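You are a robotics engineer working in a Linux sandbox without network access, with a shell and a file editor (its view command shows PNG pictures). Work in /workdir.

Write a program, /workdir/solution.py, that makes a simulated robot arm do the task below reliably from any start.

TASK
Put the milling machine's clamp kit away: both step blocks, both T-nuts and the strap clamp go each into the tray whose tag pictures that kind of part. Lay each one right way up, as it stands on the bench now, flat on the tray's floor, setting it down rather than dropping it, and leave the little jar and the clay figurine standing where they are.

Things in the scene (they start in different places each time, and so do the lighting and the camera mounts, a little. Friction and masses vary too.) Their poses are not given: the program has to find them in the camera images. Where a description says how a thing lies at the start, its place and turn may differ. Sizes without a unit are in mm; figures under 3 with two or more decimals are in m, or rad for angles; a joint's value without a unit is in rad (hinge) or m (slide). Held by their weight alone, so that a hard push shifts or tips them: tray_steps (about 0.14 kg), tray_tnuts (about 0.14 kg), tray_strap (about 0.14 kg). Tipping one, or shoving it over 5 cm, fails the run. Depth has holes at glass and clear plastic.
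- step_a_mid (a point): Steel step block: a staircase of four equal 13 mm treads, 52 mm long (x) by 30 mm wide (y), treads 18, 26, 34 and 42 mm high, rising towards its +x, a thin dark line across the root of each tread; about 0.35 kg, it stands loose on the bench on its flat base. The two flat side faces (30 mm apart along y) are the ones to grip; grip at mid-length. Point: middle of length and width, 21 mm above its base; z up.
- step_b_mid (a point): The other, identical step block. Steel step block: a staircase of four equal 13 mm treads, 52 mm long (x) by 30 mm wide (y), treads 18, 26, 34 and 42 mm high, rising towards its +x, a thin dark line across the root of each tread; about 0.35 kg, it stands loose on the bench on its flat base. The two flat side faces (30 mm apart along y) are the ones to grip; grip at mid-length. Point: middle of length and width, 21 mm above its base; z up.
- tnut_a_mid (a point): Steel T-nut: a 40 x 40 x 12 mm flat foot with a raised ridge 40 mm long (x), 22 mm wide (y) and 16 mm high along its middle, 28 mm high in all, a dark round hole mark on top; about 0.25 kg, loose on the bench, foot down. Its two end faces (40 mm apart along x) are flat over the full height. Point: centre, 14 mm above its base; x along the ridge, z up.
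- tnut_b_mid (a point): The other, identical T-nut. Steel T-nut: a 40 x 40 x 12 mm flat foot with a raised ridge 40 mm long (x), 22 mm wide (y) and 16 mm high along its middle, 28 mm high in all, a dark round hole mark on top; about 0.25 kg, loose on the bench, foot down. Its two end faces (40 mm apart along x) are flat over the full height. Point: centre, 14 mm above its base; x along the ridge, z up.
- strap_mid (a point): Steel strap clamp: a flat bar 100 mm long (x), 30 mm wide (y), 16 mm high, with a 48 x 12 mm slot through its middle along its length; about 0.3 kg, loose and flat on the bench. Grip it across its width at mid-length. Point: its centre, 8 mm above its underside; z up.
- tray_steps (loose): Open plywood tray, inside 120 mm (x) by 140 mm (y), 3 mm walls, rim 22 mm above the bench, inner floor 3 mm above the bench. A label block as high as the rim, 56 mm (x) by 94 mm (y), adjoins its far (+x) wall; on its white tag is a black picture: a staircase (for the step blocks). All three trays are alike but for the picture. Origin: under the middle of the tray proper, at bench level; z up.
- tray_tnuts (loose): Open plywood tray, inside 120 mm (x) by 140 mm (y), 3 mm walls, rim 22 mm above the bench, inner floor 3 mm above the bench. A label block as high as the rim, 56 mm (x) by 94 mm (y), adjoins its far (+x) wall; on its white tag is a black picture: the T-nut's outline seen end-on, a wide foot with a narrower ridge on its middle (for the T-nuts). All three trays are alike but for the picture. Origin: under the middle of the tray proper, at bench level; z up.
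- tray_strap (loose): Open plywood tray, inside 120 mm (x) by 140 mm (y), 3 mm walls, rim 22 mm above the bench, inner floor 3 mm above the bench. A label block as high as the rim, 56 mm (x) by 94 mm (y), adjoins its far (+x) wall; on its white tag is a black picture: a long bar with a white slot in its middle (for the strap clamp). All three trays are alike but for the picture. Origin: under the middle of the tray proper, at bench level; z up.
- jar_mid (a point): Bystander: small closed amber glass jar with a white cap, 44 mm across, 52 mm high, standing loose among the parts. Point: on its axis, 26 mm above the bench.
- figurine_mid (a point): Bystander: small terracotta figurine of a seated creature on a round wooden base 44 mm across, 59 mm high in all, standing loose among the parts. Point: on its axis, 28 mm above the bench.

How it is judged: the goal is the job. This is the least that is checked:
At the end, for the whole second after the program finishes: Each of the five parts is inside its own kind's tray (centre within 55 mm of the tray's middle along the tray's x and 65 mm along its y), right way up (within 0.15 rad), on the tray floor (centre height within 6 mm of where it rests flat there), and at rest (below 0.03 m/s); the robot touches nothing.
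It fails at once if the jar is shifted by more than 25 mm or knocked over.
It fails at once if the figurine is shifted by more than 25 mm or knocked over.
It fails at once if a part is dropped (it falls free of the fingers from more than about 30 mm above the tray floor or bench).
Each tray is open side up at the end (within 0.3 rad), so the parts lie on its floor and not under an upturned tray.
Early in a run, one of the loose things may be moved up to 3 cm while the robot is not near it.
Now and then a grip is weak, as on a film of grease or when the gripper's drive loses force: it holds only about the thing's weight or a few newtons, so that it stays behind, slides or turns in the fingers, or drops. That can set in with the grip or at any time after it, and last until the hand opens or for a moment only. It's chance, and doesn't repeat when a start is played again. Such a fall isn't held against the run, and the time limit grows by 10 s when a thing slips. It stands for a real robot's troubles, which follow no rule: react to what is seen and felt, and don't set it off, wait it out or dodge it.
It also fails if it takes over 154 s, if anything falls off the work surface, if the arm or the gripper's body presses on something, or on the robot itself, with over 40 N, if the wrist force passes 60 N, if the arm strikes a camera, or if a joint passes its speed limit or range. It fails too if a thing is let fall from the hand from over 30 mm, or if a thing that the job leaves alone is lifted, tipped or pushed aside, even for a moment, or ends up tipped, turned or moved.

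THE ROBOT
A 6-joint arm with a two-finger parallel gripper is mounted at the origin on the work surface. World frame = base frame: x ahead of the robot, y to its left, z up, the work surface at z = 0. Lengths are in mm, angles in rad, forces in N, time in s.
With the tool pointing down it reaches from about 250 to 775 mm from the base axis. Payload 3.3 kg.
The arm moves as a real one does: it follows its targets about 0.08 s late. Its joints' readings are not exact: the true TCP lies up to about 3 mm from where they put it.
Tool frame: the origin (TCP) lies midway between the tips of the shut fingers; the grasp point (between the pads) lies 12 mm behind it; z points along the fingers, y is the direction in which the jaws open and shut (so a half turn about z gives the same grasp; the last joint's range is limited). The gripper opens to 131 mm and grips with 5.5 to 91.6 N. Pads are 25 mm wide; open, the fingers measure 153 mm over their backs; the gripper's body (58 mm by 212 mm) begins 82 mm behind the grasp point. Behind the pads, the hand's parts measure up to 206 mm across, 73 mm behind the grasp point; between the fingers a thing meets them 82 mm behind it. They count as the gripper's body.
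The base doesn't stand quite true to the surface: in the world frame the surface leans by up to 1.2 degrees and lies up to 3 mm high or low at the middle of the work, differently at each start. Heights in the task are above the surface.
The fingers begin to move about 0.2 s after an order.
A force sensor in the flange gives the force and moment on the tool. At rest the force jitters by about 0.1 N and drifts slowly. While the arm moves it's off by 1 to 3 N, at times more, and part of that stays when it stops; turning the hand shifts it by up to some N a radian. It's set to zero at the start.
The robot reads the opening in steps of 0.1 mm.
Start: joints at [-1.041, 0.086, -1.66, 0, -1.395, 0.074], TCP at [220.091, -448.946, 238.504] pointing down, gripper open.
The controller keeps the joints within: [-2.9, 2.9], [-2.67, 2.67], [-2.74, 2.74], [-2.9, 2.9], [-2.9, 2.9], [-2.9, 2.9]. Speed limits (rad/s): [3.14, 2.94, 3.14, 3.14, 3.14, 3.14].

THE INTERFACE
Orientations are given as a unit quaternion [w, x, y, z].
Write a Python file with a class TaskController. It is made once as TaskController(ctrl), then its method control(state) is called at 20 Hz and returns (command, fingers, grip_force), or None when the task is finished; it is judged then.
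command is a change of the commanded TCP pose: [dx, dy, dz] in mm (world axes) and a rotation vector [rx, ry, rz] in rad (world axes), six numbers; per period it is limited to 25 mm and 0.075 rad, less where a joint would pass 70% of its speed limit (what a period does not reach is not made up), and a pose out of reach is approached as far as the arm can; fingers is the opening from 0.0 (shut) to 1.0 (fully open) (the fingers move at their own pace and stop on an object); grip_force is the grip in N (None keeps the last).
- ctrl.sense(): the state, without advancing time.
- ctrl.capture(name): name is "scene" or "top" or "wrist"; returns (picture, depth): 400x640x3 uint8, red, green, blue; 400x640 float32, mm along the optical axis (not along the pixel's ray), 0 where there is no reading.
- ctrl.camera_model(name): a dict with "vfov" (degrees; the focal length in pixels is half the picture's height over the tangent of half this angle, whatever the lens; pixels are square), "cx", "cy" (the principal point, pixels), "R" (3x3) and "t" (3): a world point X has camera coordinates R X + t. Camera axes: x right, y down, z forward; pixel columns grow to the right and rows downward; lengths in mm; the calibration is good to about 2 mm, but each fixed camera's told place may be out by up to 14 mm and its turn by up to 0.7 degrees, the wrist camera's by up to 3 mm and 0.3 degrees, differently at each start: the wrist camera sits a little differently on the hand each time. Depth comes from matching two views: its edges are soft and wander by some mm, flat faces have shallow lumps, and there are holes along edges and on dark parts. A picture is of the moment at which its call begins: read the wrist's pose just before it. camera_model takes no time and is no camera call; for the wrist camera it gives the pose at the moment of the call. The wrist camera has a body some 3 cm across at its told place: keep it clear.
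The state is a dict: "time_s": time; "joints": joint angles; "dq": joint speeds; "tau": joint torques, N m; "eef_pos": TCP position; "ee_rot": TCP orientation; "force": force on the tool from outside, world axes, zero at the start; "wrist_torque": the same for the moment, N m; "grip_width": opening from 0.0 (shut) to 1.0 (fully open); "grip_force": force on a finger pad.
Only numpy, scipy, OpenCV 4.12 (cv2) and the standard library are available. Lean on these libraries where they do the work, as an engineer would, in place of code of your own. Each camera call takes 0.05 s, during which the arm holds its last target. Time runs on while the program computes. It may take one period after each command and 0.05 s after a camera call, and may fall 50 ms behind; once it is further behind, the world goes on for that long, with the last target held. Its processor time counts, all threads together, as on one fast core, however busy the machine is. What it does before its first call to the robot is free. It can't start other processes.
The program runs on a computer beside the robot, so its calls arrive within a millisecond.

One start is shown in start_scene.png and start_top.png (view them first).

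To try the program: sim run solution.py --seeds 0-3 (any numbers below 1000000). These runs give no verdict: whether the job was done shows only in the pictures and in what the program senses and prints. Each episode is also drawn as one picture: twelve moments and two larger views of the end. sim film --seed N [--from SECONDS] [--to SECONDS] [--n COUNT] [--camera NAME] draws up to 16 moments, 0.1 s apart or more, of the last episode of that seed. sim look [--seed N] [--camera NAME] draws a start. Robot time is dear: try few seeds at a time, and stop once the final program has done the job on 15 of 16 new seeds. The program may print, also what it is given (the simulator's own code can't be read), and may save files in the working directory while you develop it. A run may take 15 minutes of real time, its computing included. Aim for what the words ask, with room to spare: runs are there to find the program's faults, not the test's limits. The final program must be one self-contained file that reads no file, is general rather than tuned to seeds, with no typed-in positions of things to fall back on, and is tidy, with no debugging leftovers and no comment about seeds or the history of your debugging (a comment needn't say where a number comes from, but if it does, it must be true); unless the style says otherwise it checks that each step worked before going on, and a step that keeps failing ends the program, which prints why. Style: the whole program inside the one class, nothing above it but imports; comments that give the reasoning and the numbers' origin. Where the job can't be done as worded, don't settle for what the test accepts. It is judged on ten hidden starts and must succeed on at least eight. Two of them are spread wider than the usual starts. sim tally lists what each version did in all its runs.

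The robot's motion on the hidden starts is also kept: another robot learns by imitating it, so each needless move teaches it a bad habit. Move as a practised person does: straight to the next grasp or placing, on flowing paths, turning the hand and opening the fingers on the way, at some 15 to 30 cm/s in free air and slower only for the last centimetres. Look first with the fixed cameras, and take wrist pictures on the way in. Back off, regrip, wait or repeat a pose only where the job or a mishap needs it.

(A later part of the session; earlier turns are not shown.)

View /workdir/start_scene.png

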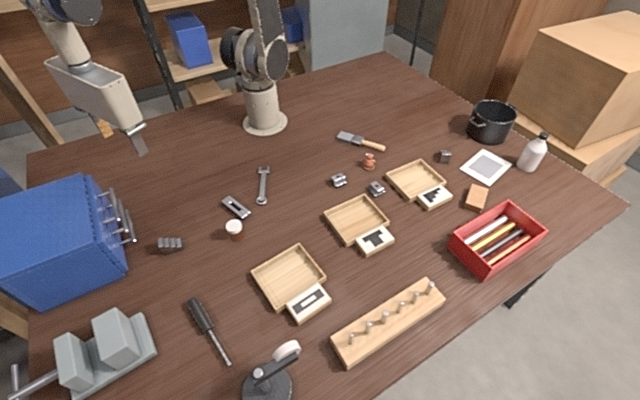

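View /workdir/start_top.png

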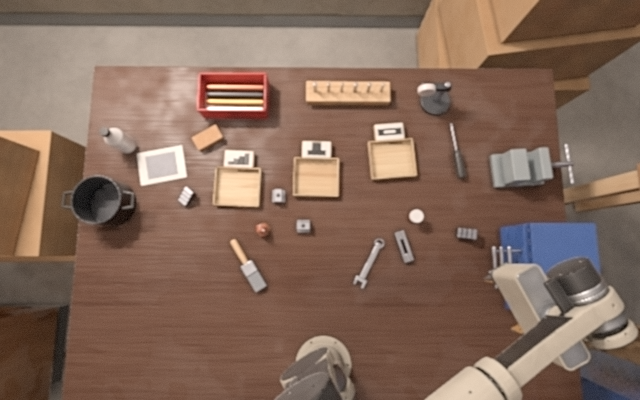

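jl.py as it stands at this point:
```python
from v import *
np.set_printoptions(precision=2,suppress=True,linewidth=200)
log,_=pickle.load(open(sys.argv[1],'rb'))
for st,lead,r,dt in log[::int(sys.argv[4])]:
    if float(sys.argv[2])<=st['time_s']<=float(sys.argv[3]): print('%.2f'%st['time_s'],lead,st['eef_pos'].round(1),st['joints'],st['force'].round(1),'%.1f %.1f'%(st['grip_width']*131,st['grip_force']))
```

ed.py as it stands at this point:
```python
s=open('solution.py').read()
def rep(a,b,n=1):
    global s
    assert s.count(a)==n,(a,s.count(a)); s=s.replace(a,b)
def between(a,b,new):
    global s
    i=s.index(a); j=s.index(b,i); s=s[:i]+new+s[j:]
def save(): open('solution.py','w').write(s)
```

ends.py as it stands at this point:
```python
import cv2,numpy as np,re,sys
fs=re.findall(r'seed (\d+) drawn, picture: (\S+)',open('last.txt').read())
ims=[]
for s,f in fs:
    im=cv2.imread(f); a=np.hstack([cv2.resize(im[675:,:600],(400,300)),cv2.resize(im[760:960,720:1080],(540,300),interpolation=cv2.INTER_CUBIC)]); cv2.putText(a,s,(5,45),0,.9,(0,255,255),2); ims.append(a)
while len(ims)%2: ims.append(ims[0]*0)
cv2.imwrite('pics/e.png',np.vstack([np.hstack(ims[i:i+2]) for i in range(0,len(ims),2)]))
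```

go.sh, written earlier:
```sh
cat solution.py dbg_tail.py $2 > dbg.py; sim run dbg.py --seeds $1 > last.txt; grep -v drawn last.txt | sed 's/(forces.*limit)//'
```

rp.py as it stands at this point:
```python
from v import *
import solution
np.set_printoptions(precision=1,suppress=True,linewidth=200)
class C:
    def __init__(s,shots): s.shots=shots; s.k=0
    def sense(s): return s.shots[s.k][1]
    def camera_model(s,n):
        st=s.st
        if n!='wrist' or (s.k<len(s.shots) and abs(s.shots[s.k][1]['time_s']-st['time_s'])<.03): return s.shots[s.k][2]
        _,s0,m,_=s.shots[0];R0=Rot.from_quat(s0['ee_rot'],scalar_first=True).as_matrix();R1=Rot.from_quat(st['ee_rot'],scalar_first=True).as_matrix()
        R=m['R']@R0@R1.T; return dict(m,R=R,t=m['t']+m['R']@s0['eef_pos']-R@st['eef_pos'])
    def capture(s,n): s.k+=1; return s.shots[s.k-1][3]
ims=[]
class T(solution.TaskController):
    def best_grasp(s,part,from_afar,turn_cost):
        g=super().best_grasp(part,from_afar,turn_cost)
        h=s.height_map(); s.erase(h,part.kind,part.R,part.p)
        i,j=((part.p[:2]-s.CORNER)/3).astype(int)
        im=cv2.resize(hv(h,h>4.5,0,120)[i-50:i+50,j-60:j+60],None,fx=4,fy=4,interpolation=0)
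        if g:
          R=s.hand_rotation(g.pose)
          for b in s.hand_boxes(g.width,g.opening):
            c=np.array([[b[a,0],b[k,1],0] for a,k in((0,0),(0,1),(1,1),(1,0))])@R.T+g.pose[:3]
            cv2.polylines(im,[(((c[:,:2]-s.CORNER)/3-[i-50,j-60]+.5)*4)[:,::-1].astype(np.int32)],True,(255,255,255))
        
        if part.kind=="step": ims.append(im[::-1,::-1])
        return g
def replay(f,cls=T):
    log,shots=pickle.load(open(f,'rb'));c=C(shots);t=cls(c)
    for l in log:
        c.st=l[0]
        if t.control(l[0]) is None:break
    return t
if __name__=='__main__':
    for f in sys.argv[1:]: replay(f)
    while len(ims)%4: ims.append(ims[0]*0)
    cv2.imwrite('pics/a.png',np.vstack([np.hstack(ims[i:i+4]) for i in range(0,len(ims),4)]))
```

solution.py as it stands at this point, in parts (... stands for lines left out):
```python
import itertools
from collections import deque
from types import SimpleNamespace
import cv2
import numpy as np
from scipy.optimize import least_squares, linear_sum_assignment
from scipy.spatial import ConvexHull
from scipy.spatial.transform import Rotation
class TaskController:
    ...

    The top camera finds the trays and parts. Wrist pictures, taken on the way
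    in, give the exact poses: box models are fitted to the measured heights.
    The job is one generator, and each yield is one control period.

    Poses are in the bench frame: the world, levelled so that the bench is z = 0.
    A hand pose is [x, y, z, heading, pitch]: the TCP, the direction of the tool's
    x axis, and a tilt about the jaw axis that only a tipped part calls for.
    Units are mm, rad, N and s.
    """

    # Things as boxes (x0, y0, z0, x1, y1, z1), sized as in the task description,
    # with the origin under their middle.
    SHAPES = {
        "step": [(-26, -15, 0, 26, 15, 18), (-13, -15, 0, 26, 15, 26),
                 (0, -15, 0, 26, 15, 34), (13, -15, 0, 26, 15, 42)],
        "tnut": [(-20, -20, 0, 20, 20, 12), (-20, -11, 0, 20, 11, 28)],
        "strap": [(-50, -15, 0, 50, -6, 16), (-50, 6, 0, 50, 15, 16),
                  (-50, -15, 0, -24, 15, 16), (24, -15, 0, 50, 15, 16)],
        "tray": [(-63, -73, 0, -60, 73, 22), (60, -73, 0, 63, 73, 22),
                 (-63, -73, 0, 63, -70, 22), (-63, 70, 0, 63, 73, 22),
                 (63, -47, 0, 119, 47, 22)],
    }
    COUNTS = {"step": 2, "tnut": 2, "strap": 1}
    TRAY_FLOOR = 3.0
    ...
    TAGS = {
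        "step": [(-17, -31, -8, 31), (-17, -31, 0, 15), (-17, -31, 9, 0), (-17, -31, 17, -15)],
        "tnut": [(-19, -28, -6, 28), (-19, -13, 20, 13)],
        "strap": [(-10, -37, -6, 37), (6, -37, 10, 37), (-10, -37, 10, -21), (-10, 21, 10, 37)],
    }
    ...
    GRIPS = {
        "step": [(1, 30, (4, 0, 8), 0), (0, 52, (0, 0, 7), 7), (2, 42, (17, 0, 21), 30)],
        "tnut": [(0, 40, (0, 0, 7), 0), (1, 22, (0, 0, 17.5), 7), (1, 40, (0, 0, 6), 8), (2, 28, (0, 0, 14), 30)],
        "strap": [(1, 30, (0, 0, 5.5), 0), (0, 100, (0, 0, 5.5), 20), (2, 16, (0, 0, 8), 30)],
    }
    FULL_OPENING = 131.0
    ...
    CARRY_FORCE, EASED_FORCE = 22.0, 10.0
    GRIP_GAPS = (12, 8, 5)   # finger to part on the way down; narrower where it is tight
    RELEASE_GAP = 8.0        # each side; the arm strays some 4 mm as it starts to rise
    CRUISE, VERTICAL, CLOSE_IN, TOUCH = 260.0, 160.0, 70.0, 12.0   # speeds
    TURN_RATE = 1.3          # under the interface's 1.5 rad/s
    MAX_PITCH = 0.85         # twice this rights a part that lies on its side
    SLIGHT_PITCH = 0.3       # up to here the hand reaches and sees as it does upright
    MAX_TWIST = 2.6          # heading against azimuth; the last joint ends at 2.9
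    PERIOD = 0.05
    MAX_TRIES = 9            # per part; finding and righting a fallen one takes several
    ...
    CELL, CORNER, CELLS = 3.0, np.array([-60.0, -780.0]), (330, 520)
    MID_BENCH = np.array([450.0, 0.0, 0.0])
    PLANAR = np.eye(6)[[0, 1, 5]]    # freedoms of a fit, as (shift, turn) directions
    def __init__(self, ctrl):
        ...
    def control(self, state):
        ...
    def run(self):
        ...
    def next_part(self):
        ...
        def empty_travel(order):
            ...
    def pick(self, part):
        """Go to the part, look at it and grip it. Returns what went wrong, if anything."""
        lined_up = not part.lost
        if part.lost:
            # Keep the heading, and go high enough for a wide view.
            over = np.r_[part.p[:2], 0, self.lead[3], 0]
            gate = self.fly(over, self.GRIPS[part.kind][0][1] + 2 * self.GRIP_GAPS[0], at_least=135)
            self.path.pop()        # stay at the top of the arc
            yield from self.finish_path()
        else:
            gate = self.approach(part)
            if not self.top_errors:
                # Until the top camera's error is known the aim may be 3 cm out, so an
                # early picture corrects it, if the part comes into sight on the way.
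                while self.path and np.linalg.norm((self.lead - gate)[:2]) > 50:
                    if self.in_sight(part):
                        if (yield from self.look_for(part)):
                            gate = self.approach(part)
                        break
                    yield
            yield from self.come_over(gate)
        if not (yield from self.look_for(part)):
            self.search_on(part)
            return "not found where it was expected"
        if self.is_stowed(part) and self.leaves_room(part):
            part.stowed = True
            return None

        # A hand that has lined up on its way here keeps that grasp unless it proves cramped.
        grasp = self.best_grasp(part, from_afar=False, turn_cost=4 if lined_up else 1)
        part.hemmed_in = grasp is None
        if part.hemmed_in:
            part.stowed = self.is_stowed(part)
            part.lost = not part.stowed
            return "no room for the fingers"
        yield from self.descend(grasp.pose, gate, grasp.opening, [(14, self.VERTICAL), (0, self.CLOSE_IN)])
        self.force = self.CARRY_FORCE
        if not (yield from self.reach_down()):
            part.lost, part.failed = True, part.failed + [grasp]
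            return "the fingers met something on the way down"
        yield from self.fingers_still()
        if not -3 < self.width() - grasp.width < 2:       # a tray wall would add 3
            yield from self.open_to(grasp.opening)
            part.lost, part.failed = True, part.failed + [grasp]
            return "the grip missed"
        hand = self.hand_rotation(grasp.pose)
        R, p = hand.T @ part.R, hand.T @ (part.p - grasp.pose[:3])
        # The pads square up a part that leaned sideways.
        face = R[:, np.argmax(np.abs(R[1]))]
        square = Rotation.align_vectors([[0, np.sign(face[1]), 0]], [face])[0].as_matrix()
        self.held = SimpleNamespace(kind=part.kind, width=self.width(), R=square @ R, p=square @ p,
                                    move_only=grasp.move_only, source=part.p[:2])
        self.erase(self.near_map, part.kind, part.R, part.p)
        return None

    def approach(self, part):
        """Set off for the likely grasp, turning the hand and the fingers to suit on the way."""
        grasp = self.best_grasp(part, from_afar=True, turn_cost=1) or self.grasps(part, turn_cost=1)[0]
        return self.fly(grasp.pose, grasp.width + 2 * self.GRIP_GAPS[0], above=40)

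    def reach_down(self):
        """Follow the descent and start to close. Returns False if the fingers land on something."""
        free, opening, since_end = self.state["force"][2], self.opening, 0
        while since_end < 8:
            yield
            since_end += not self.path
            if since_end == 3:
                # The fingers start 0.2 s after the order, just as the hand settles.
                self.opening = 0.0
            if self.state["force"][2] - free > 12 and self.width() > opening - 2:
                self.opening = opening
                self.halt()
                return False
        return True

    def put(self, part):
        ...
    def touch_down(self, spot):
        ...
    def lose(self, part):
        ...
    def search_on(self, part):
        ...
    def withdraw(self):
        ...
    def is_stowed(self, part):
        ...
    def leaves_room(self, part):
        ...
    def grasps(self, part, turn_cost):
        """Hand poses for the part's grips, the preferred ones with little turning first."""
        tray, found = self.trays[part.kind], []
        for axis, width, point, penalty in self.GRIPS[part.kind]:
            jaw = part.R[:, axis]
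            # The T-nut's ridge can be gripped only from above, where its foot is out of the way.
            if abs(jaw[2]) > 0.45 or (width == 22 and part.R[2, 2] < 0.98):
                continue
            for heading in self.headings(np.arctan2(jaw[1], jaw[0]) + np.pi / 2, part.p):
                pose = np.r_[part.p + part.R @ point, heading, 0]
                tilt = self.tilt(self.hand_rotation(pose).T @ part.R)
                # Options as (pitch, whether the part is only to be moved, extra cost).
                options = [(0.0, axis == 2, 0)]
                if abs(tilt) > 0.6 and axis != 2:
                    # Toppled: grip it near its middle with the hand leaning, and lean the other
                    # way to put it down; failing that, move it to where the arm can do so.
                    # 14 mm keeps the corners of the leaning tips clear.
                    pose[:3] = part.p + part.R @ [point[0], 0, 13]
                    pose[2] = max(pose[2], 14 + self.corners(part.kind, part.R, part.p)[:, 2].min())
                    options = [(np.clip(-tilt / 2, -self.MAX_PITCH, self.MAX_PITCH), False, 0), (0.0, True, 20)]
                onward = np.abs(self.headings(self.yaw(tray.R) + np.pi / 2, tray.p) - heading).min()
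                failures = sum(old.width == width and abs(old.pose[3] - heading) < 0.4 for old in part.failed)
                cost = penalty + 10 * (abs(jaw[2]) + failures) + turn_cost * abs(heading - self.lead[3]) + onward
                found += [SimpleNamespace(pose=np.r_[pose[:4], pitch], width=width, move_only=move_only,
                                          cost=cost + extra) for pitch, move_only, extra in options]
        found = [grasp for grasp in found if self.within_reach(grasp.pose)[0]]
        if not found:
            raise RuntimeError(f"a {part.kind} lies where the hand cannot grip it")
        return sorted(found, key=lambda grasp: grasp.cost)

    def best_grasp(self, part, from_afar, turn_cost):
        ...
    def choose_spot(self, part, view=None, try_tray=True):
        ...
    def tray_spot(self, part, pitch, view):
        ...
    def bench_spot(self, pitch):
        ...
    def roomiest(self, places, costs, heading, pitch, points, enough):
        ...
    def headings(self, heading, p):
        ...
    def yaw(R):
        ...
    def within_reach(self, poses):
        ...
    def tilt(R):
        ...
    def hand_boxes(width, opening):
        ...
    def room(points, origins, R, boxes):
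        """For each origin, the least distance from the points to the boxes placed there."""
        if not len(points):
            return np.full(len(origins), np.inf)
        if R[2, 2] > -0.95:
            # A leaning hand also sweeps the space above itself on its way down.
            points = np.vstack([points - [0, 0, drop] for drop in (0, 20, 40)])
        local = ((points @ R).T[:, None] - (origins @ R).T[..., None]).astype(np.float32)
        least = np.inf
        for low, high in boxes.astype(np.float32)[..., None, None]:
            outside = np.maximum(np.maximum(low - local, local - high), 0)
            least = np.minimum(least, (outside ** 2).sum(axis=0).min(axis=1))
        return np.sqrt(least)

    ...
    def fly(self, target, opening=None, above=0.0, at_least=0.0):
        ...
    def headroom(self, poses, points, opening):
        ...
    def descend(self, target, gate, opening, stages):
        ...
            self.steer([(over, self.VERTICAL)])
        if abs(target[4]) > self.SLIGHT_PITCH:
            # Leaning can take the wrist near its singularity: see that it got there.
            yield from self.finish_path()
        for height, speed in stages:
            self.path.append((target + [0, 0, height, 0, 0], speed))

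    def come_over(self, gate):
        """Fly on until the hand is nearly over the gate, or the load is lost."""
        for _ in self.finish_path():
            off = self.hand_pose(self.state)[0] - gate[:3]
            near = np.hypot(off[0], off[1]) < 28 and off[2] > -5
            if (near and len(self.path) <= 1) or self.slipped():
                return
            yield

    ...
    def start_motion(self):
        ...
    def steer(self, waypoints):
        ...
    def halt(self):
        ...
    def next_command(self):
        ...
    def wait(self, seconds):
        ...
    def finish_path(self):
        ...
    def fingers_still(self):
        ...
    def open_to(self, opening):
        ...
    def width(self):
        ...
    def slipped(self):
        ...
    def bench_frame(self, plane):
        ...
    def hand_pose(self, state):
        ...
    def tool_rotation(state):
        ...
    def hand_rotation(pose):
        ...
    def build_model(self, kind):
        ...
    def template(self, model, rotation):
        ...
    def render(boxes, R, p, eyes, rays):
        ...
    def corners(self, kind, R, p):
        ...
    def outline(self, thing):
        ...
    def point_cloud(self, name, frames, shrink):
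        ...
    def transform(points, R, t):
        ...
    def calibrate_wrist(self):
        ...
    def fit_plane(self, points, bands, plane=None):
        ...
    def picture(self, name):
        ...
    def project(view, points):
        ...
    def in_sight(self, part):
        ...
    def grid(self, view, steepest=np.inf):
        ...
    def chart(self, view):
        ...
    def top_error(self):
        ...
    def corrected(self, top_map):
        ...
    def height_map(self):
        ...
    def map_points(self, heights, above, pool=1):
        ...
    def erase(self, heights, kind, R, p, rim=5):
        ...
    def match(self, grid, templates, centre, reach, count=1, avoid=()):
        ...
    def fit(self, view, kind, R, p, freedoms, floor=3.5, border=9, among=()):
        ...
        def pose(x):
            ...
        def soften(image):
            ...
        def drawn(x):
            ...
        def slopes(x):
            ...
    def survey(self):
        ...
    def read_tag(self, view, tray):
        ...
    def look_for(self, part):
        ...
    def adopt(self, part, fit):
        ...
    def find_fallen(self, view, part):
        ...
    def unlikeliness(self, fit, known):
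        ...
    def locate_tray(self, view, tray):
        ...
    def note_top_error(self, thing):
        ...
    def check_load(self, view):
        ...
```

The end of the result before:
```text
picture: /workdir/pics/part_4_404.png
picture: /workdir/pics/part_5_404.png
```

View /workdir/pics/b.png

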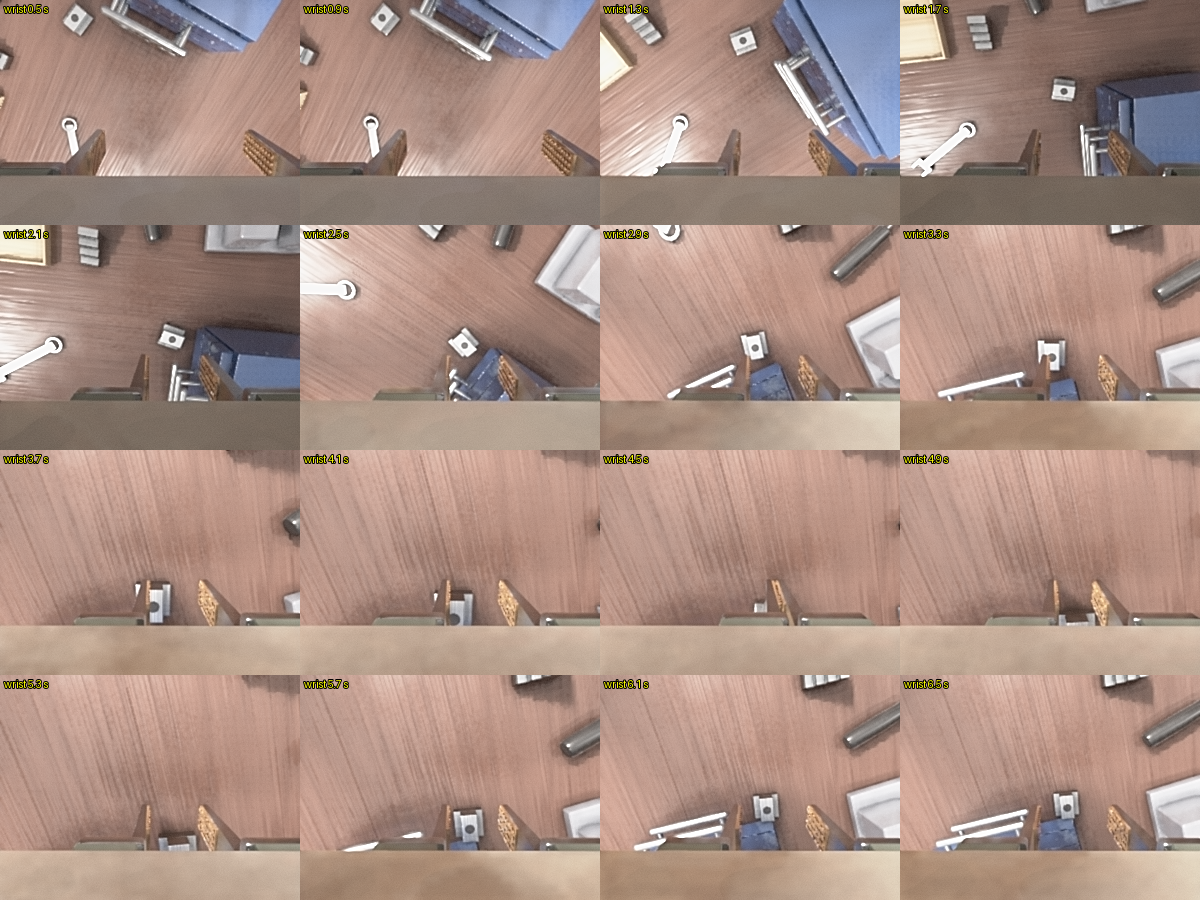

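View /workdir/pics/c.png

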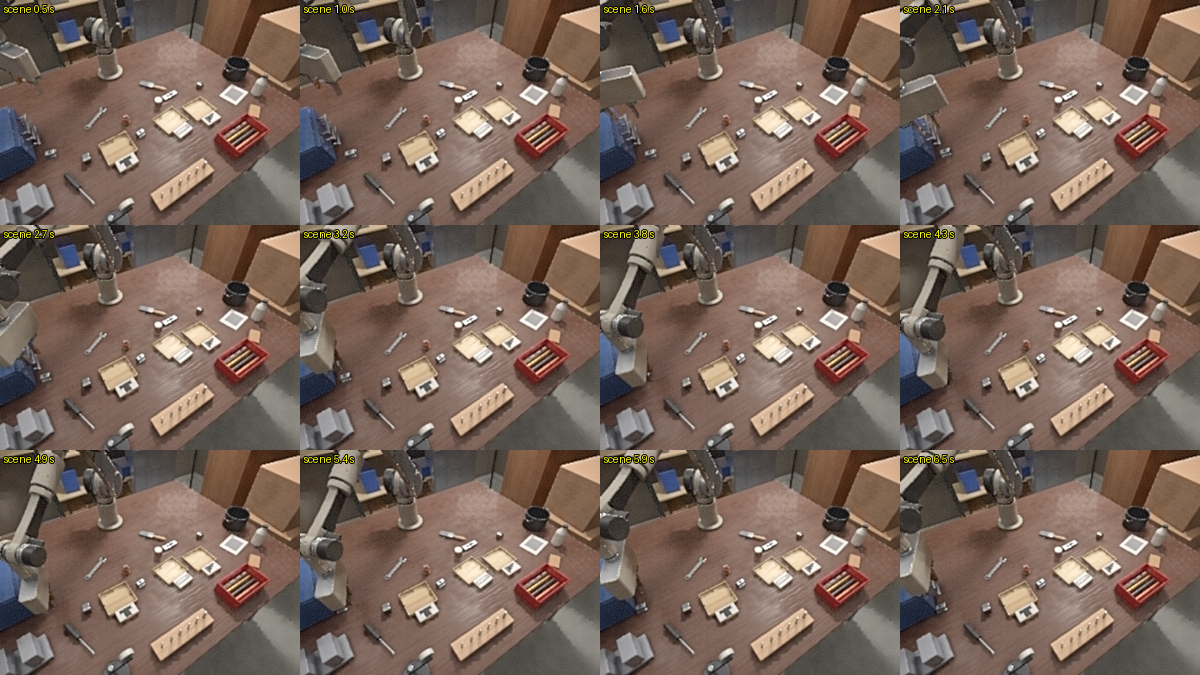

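```bash
cd /workdir; cp solution.py solution_v1.py; cat > short.py <<'E'

Dbg=TaskController
class TaskController(Dbg):
    def run(s):
        for _ in Base.run(s):
            if s.state['time_s']>7: return
            yield
E
rm -f data/r*; sh go.sh 404 short.py; A=$(grep -o '/workdir/data/r[0-9]*' last.txt); grep -v slow $A.txt | cut -c1-140; python3 jl.py $A.pkl 1 5 2; sed -i 's/if part.kind=="step": ims/ims/' rp.py; python3 rp.py $A.pkl
```

View /workdir/pics/a.png

```text
seed 404: ran (8.35 s, 0.5 s of it while the program computed)
  peaks : {'wrist_N': 53.37, 'joint_speed': 0.5}
  printed:
    /workdir/data/r10085
    4.8 s, tnut: the grip missed
    6.2 s, tnut: no room for the fingers
1 run
0.00 plan tnut None turn 0.00 topd [0. 0. 0.]
1.67 fit tnut 3 [ 426.6 -507.     0. ] d [ 0.6 -0.   0. ] yaw 75 tilt 0.0 m0.08 g1 s1.00 8ms
1.67 grasp tnut (array([ 428.2, -501.2,   17.5,    1.3,    0. ]), 46) turn 1.33 topd [ 4.7 -5.9  0. ]
6.17 fit tnut 6 [ 421.4 -543.5    0.5] d [ 1.4 -0.5  0.5] yaw 85 tilt 0.6 m0.15 g1 s1.00 16ms
6.17 fit tnut 6 [ 411.7 -543.6    8.1] d [  0.3   1.5 -11.9] yaw -93 tilt 83.4 m0.47 g1 s1.00 23ms
6.17 fit tnut 6 [ 410.  -543.7   12.6] d [ 0.8 -3.1 -7.4] yaw 90 tilt 92.4 m0.42 g1 s1.00 20ms
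6.17 fit tnut 6 [ 410.3 -542.3   18.7] d [ 0.2 -1.1 -4.6] yaw 83 tilt 125.1 m0.26 g1 s1.00 16ms
6.17 fit tnut 6 [ 421.6 -543.8   25. ] d [ 1.6 -0.8 -3. ] yaw -176 tilt 174.8 m0.46 g1 s1.00 16ms
6.17 fit tnut 6 [ 410.3 -542.3   18.7] d [ 0.2 -1.1 -4.6] yaw -97 tilt 125.1 m0.26 g1 s1.00 12ms
6.17 fit tnut 6 [ 410.  -543.7   12.6] d [ 0.8 -3.1 -7.4] yaw -90 tilt 92.4 m0.42 g1 s1.00 20ms
6.17 fit tnut 6 [ 411.7 -543.6    8.1] d [  0.3   1.5 -11.9] yaw 87 tilt 83.4 m0.47 g1 s1.00 11ms
6.17 fit tnut 6 [ 421.4 -543.4    0.4] d [-2.1 -3.2 -9.2] yaw -95 tilt 1.1 m0.15 g1 s1.00 19ms
6.17 fit tnut 6 [ 421.4 -543.4    0.4] d [-2.1 -3.2 -9.2] yaw 85 tilt 1.1 m0.15 g1 s1.00 20ms
6.17 fit tnut 6 [ 421.4 -543.4    0.5] d [ 4.7 -1.  -9.8] yaw -94 tilt 1.2 m0.15 g1 s1.00 19ms
6.17 fit tnut 6 [ 421.4 -543.4    0.5] d [ 4.7 -1.  -9.8] yaw 86 tilt 1.2 m0.15 g1 s1.00 20ms
6.17 fit tnut 6 [ 421.3 -543.5    0.5] d [-0.1 -0.1  0. ] yaw -95 tilt 1.4 m0.15 g1 s1.00 11ms
6.17 grasp tnut None turn 0.00 topd [ -5.3 -36.5   0.5]
6.17 plan step (array([ 551.3, -373. ,    8. ,    0. ,    0. ]), 54) turn -1.29 topd [0. 0. 0.]
1.07 [ 353.79 -482.63  229.57   -0.4     0.  ] [ 277.1 -465.5  235.7] [-0.98  0.18 -1.56  0.02 -1.39 -0.19] [-0.4 -0.9  0.3] 71.7 0.0
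1.17 [ 377.23 -488.98  226.68   -0.27    0.  ] [ 301.4 -472.6  232.9] [-0.95  0.23 -1.51  0.02 -1.39 -0.3 ] [-0.6  0.7 -0.1] 64.9 0.0
1.27 [ 400.66 -495.33  223.78   -0.14    0.  ] [ 325.9 -480.   230.4] [-0.92  0.28 -1.46  0.02 -1.39 -0.4 ] [ 0.1  0.7 -1.2] 64.2 0.0
1.37 [ 421.88 -501.07  220.1    -0.02    0.  ] [ 349.6 -486.4  228. ] [-0.9   0.33 -1.4   0.02 -1.4  -0.5 ] [0.7 1.8 1. ] 64.0 0.0
1.47 [ 421.88 -501.07  208.9    -0.02    0.  ] [ 373.1 -492.7  225.6] [-0.87  0.37 -1.34  0.02 -1.41 -0.61] [ 0.7 -0.5  0.3] 64.0 0.0
1.57 [ 421.88 -501.07  197.7    -0.02    0.  ] [ 394.7 -498.7  222.3] [-0.85  0.42 -1.29  0.02 -1.41 -0.7 ] [ 2.5 -0.8  0.9] 64.0 0.0
1.72 [ 422.5  -501.09  194.03    0.11    0.  ] [ 410.2 -502.5  214.9] [-0.84  0.46 -1.25  0.02 -1.41 -0.77] [ 0.5 -0.4 -0.2] 64.0 0.0
1.82 [ 423.12 -501.1   190.35    0.24    0.  ] [ 414.9 -502.9  208.5] [-0.83  0.48 -1.24  0.02 -1.41 -0.82] [1.9 0.7 0.3] 64.0 0.0
1.92 [ 423.74 -501.12  186.68    0.37    0.  ] [ 418.  -505.   202.3] [-0.83  0.48 -1.24  0.02 -1.39 -0.87] [ 2.   0.7 -1. ] 58.9 0.0
2.02 [ 424.36 -501.14  183.      0.5     0.  ] [ 418.4 -505.1  196.9] [-0.83  0.49 -1.25  0.02 -1.38 -0.96] [1.6 0.5 0. ] 47.8 0.0
2.12 [ 424.98 -501.15  179.32    0.63    0.  ] [ 418.7 -505.2  192.9] [-0.83  0.49 -1.26  0.02 -1.38 -1.08] [2.2 1.  0.9] 46.2 0.0
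2.22 [ 425.6  -501.17  174.43    0.76    0.  ] [ 419.6 -505.4  189.5] [-0.83  0.49 -1.26  0.02 -1.37 -1.21] [1.7 0.6 0.9] 46.1 0.0
2.32 [ 426.22 -501.18  169.39    0.89    0.  ] [ 420.4 -505.4  185.8] [-0.83  0.5  -1.26  0.02 -1.36 -1.34] [ 1.8  1.4 -0.9] 46.1 0.0
2.42 [ 426.84 -501.2   164.35    1.02    0.  ] [ 421.1 -505.5  181.8] [-0.83  0.5  -1.27  0.02 -1.36 -1.47] [2.4 0.6 0.5] 46.1 0.0
2.52 [ 427.46 -501.21  159.31    1.15    0.  ] [ 421.9 -505.5  177.3] [-0.83  0.5  -1.27  0.02 -1.35 -1.6 ] [ 1.7 -0.8 -0.3] 46.1 0.0
2.62 [ 428.08 -501.23  154.28    1.28    0.  ] [ 422.7 -505.5  172.3] [-0.83  0.51 -1.28  0.02 -1.34 -1.73] [2.5 1.5 0. ] 46.1 0.0
2.72 [ 428.2  -501.23  140.58    1.3     0.  ] [ 423.4 -505.5  167.3] [-0.83  0.51 -1.28  0.02 -1.33 -1.85] [1.5 1.8 0.8] 46.1 0.0
2.82 [ 428.2  -501.23  124.58    1.3     0.  ] [ 424.2 -505.6  161.8] [-0.83  0.52 -1.29  0.02 -1.32 -1.97] [1.6 1.2 0.4] 46.1 0.0
2.92 [ 428.2  -501.23  108.58    1.3     0.  ] [ 425.1 -505.9  154.1] [-0.83  0.52 -1.3   0.02 -1.3  -2.07] [2.4 1.6 0.5] 46.1 0.0
3.02 [ 428.2  -501.23   92.58    1.3     0.  ] [ 425.8 -506.1  142.6] [-0.83  0.53 -1.31  0.02 -1.28 -2.11] [1.9 2.5 0.2] 46.1 0.0
3.12 [ 428.2  -501.23   76.58    1.3     0.  ] [ 426.3 -505.6  126.8] [-0.82  0.54 -1.32  0.02 -1.25 -2.13] [2.  2.9 0.5] 46.1 0.0
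3.22 [ 428.2  -501.23   60.58    1.3     0.  ] [ 426.1 -503.9  107.8] [-0.82  0.56 -1.34  0.02 -1.22 -2.13] [ 0.3  0.  -0.3] 46.1 0.0
3.32 [ 428.2  -501.23   44.58    1.3     0.  ] [ 426.1 -502.7   89.6] [-0.82  0.58 -1.36  0.02 -1.19 -2.13] [ 1.   1.5 -0.5] 46.1 0.0
3.42 [ 428.2  -501.23   30.22    1.3     0.  ] [ 426.6 -502.2   72.9] [-0.82  0.59 -1.37  0.02 -1.16 -2.13] [ 0.6  2.3 -0.4] 46.1 0.0
3.52 [ 428.2  -501.23   23.22    1.3     0.  ] [ 427.  -502.    56.8] [-0.82  0.61 -1.38  0.02 -1.14 -2.13] [ 1.   0.9 -0.5] 46.1 0.0
3.62 [ 428.2  -501.23   17.5     1.3     0.  ] [ 427.3 -501.7   41.6] [-0.82  0.63 -1.39  0.02 -1.11 -2.13] [ 2.1  1.7 -0. ] 46.1 0.0
3.72 [ 428.2  -501.23   17.5     1.3     0.  ] [ 427.3 -501.3   28.9] [-0.82  0.64 -1.4   0.02 -1.09 -2.13] [ 0.6  1.3 -1. ] 46.1 0.0
3.82 [ 428.2  -501.23   17.5     1.3     0.  ] [ 427.5 -501.2   21.8] [-0.82  0.65 -1.4   0.02 -1.08 -2.13] [-0.9  8.1 53.2] 46.1 27.5
3.92 [ 428.2  -501.23   17.5     1.3     0.  ] [ 428.  -501.7   21.7] [-0.82  0.65 -1.4   0.02 -1.08 -2.13] [-5.  10.4 51.8] 46.1 26.0
4.02 [ 428.2  -501.23   17.5     1.3     0.  ] [ 428.8 -502.8   21.7] [-0.82  0.65 -1.4   0.02 -1.07 -2.13] [-7.5  7.4 51. ] 41.0 25.8
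4.12 [ 428.2  -501.23   17.5     1.3     0.  ] [ 429.  -503.5   21.5] [-0.82  0.65 -1.4   0.02 -1.07 -2.13] [-7.   6.2 48.7] 20.8 24.6
4.22 [ 428.2  -501.23   17.5     1.3     0.  ] [ 429.4 -503.8   21.2] [-0.82  0.65 -1.4   0.02 -1.07 -2.13] [-3.   8.6 43. ] 3.4 21.7
4.32 [ 428.2  -501.23   17.5     1.3     0.  ] [ 429.8 -503.7   20.9] [-0.82  0.65 -1.4   0.02 -1.07 -2.13] [-0.7  9.4 40.7] 0.5 21.6
4.42 [ 428.2  -501.23   17.5     1.3     0.  ] [ 430.6 -503.4   19.4] [-0.82  0.65 -1.4   0.02 -1.06 -2.13] [1.3 1.5 2.8] 0.5 1.2
4.52 [ 428.2  -501.23   17.5     1.3     0.  ] [ 429.  -501.7   15.5] [-0.82  0.66 -1.41  0.02 -1.06 -2.13] [0.7 2.1 0.6] 0.5 0.4
4.62 [ 428.2  -501.23   17.5     1.3     0.  ] [ 428.4 -501.    14.1] [-0.82  0.66 -1.41  0.02 -1.06 -2.13] [1.1 1.9 0.1] 5.5 0.3
4.72 [ 428.2  -501.23   17.5     1.3     0.  ] [ 428.4 -501.1   14.1] [-0.82  0.66 -1.41  0.02 -1.06 -2.13] [ 1.3  1.2 -0.3] 25.8 0.0
4.82 [ 428.2  -501.23   25.5     1.3     0.  ] [ 428.4 -501.1   14.1] [-0.82  0.66 -1.41  0.02 -1.06 -2.13] [ 1.2  1.1 -0.3] 42.9 0.0
4.92 [ 428.2  -501.23   41.5     1.3     0.  ] [ 428.4 -501.    14.1] [-0.82  0.66 -1.41  0.02 -1.06 -2.13] [ 1.4  1.1 -0.3] 45.7 0.0
4.8 s, tnut: the grip missed
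6.2 s, tnut: no room for the fingers
```

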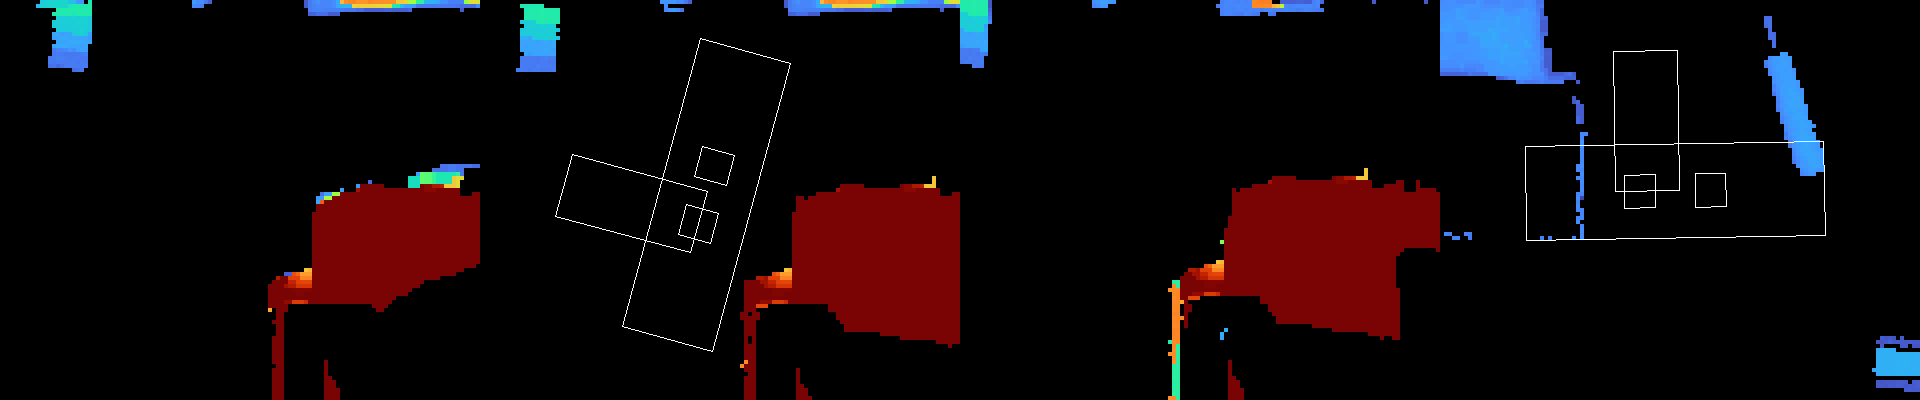

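```bash
cd /workdir; python3 - <<'E'
from ed import *
between("        if not (yield from self.look_for(part)):\n            self.search_on","        yield from self.descend(grasp.pose, gate, grasp.opening",'''        for last_look in (False, True):
            far_above = self.hand_pose(self.state)[0][2] > 145
            if not (yield from self.look_for(part)):
                self.search_on(part)
                return "not found where it was expected"
            if self.is_stowed(part) and self.leaves_room(part):
                part.stowed = True
                return None
            # A hand that has lined up on its way here keeps that grasp unless it proves cramped.
            grasp = self.best_grasp(part, from_afar=False, turn_cost=4 if lined_up else 1)
            part.hemmed_in = grasp is None
            if part.hemmed_in:
                part.stowed = self.is_stowed(part)
                part.lost = not part.stowed
                return "no room for the fingers"
            if last_look or not (lined_up and far_above):
                break
            # Something tall kept the hand high, and from there the part may yet be moved
            # before the fingers arrive: take another picture on the way down.
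            lower = np.r_[grasp.pose[:2], 65, grasp.pose[3:]]
            yield from self.descend(lower, gate, grasp.opening, [(0, self.VERTICAL)])
            gate = lower
            yield from self.come_over(gate, below=65)

''')
rep("self.reach_down()):","self.reach_down(grasp.opening)):")
rep("def reach_down(self):","def reach_down(self, opening):")
rep('free, opening, since_end = self.state["force"][2], self.opening, 0','free, since_end = self.state["force"][2], 0')
rep("def come_over(self, gate):","def come_over(self, gate, below=np.inf):")
rep("nearly over the gate, or the load is lost.","nearly over the gate, less than `below` above it, or the load is lost.")
rep("and off[2] > -5\n","and -5 < off[2] < below\n")
rep("""                # Options as (pitch, whether the part is only to be moved, extra cost).
                options = [(0.0, axis == 2, 0)]
""","""                # Options as (pitch, whether the part is only to be moved, extra cost).
                # A slight lean takes the gripper's body 25 mm away from a tall neighbour.
                options = [(0.0, axis == 2, 0)]
                if part.R[2, 2] > 0.999:
                    options += [(side * 0.95 * self.SLIGHT_PITCH, False, 12) for side in (-1, 1)]
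""")
rep("""                found += [SimpleNamespace(pose=np.r_[pose[:4], pitch], width=width, move_only=move_only,
                                          cost=cost + extra) for pitch, move_only, extra in options]
""","""                for pitch, move_only, extra in options:
                    dip = 12.5 * abs(np.sin(pitch)) if abs(tilt) <= 0.6 else 0      # of the tips' corners
                    found.append(SimpleNamespace(pose=np.r_[pose[:2], pose[2] + dip, heading, pitch],
                                                 width=width, move_only=move_only, cost=cost + extra))
""")
rep("""        if R[2, 2] > -0.95:
            # A leaning hand also sweeps the space above itself on its way down.
            points = np.vstack([points - [0, 0, drop] for drop in (0, 20, 40)])
""","""        if R[2, 2] > -0.99:
            # A leaning hand can meet the side of a thing as well as its top.
            points = np.vstack([points[points[:, 2] > drop] - [0, 0, drop] for drop in range(0, 200, 20)])
""")
rep("    x axis, and a tilt about the jaw axis that only a tipped part calls for.","    x axis, and a lean about the jaw axis, used only for a tipped or hemmed-in part.")
save()
E
awk 'length>120' solution.py; rm -f data/r*; sh go.sh 404; A=$(grep -o '/workdir/data/r[0-9]*' last.txt); awk '$1<12' $A.txt | cut -c1-140; python3 pl.py $A.pkl 0 12; python3 ends.py
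```

View /workdir/pics/b.png

```text
seed 404: ran (42.79 s, 0.49 s of it while the program computed)
  peaks : {'wrist_N': 15.4, 'joint_speed': 0.5}
  printed:
    /workdir/data/r10935
    5.4 s, tnut: slipped from the fingers
    29.6 s, strap: slipped from the fingers
    All five parts were seen lying flat in their trays.
1 run
0.00 plan tnut (array([ 421.9, -501.1,   21. ,   -1.6,    0.3]), 46) turn -0.48 topd [0. 0. 0.]
0.00 slow 866ms
1.16 fit tnut 3 [ 425.4 -509.7    0. ] d [-0.6  0.3  0. ] yaw 76 tilt 0.0 m0.06 g1 s1.00 8ms
1.16 plan tnut (array([ 426.9, -503.9,   17.5,   -1.8,    0. ]), 46) turn -0.43 topd [ 3.5 -8.6  0. ]
1.81 fit tnut 3 [ 424.3 -507.8    0. ] d [1.3 2.2 0. ] yaw 75 tilt 0.0 m0.07 g1 s1.00 8ms
1.81 grasp tnut (array([ 425.8, -502. ,   17.5,   -1.8,    0. ]), 46) turn -0.01 topd [ 2.4 -6.8  0. ]
2.46 fit tnut 3 [ 401.9 -524.9    0. ] d [-0.1  0.1  0. ] yaw 77 tilt 0.0 m0.07 g1 s1.00 7ms
2.46 grasp tnut (array([ 403.3, -519. ,   21. ,   -1.8,    0.3]), 46) turn 0.03 topd [-19.9 -23.8   0. ]
2.46 slow 131ms
5.06 spot [ 575.3 -257.4   24.    -1.6    0.3] [ -0. -28.  24.] pitch 0.29
7.01 fit tnut 6 [ 399.6 -523.1    0.2] d [0.6 1.9 0.2] yaw 78 tilt 3.5 m0.08 g1 s1.00 11ms
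7.01 fit tnut 6 [ 399.6 -523.1    0.3] d [-0.  -0.1  0.1] yaw 79 tilt 3.0 m0.07 g1 s1.00 4ms
7.01 grasp tnut (array([ 399.6, -523.1,   21.3,   -1.8,    0.3]), 38) turn 0.04 topd [-0.6 -6.2  0.3]
7.01 slow 327ms
9.14 spot [ 575.3 -263.4   24.    -1.6    0.3] [ -0. -34.  24.] pitch 0.29
11.79 fit tnut 4 [-7.5  0.1 80.2] d [-1.6  0.1  0.4] yaw -180 tilt 27.7 m0.12 g1 s0.42 12ms
11.89 fit tray 3 [ 572.5 -231.     0. ] d [0.5 0.  0. ] yaw -0 tilt 0.0 m0.14 g1 s0.35 11ms
11.94 spot [ 572.2 -262.4   24.    -1.6    0.5] [ -0.1 -31.5  24. ] pitch 0.48
```

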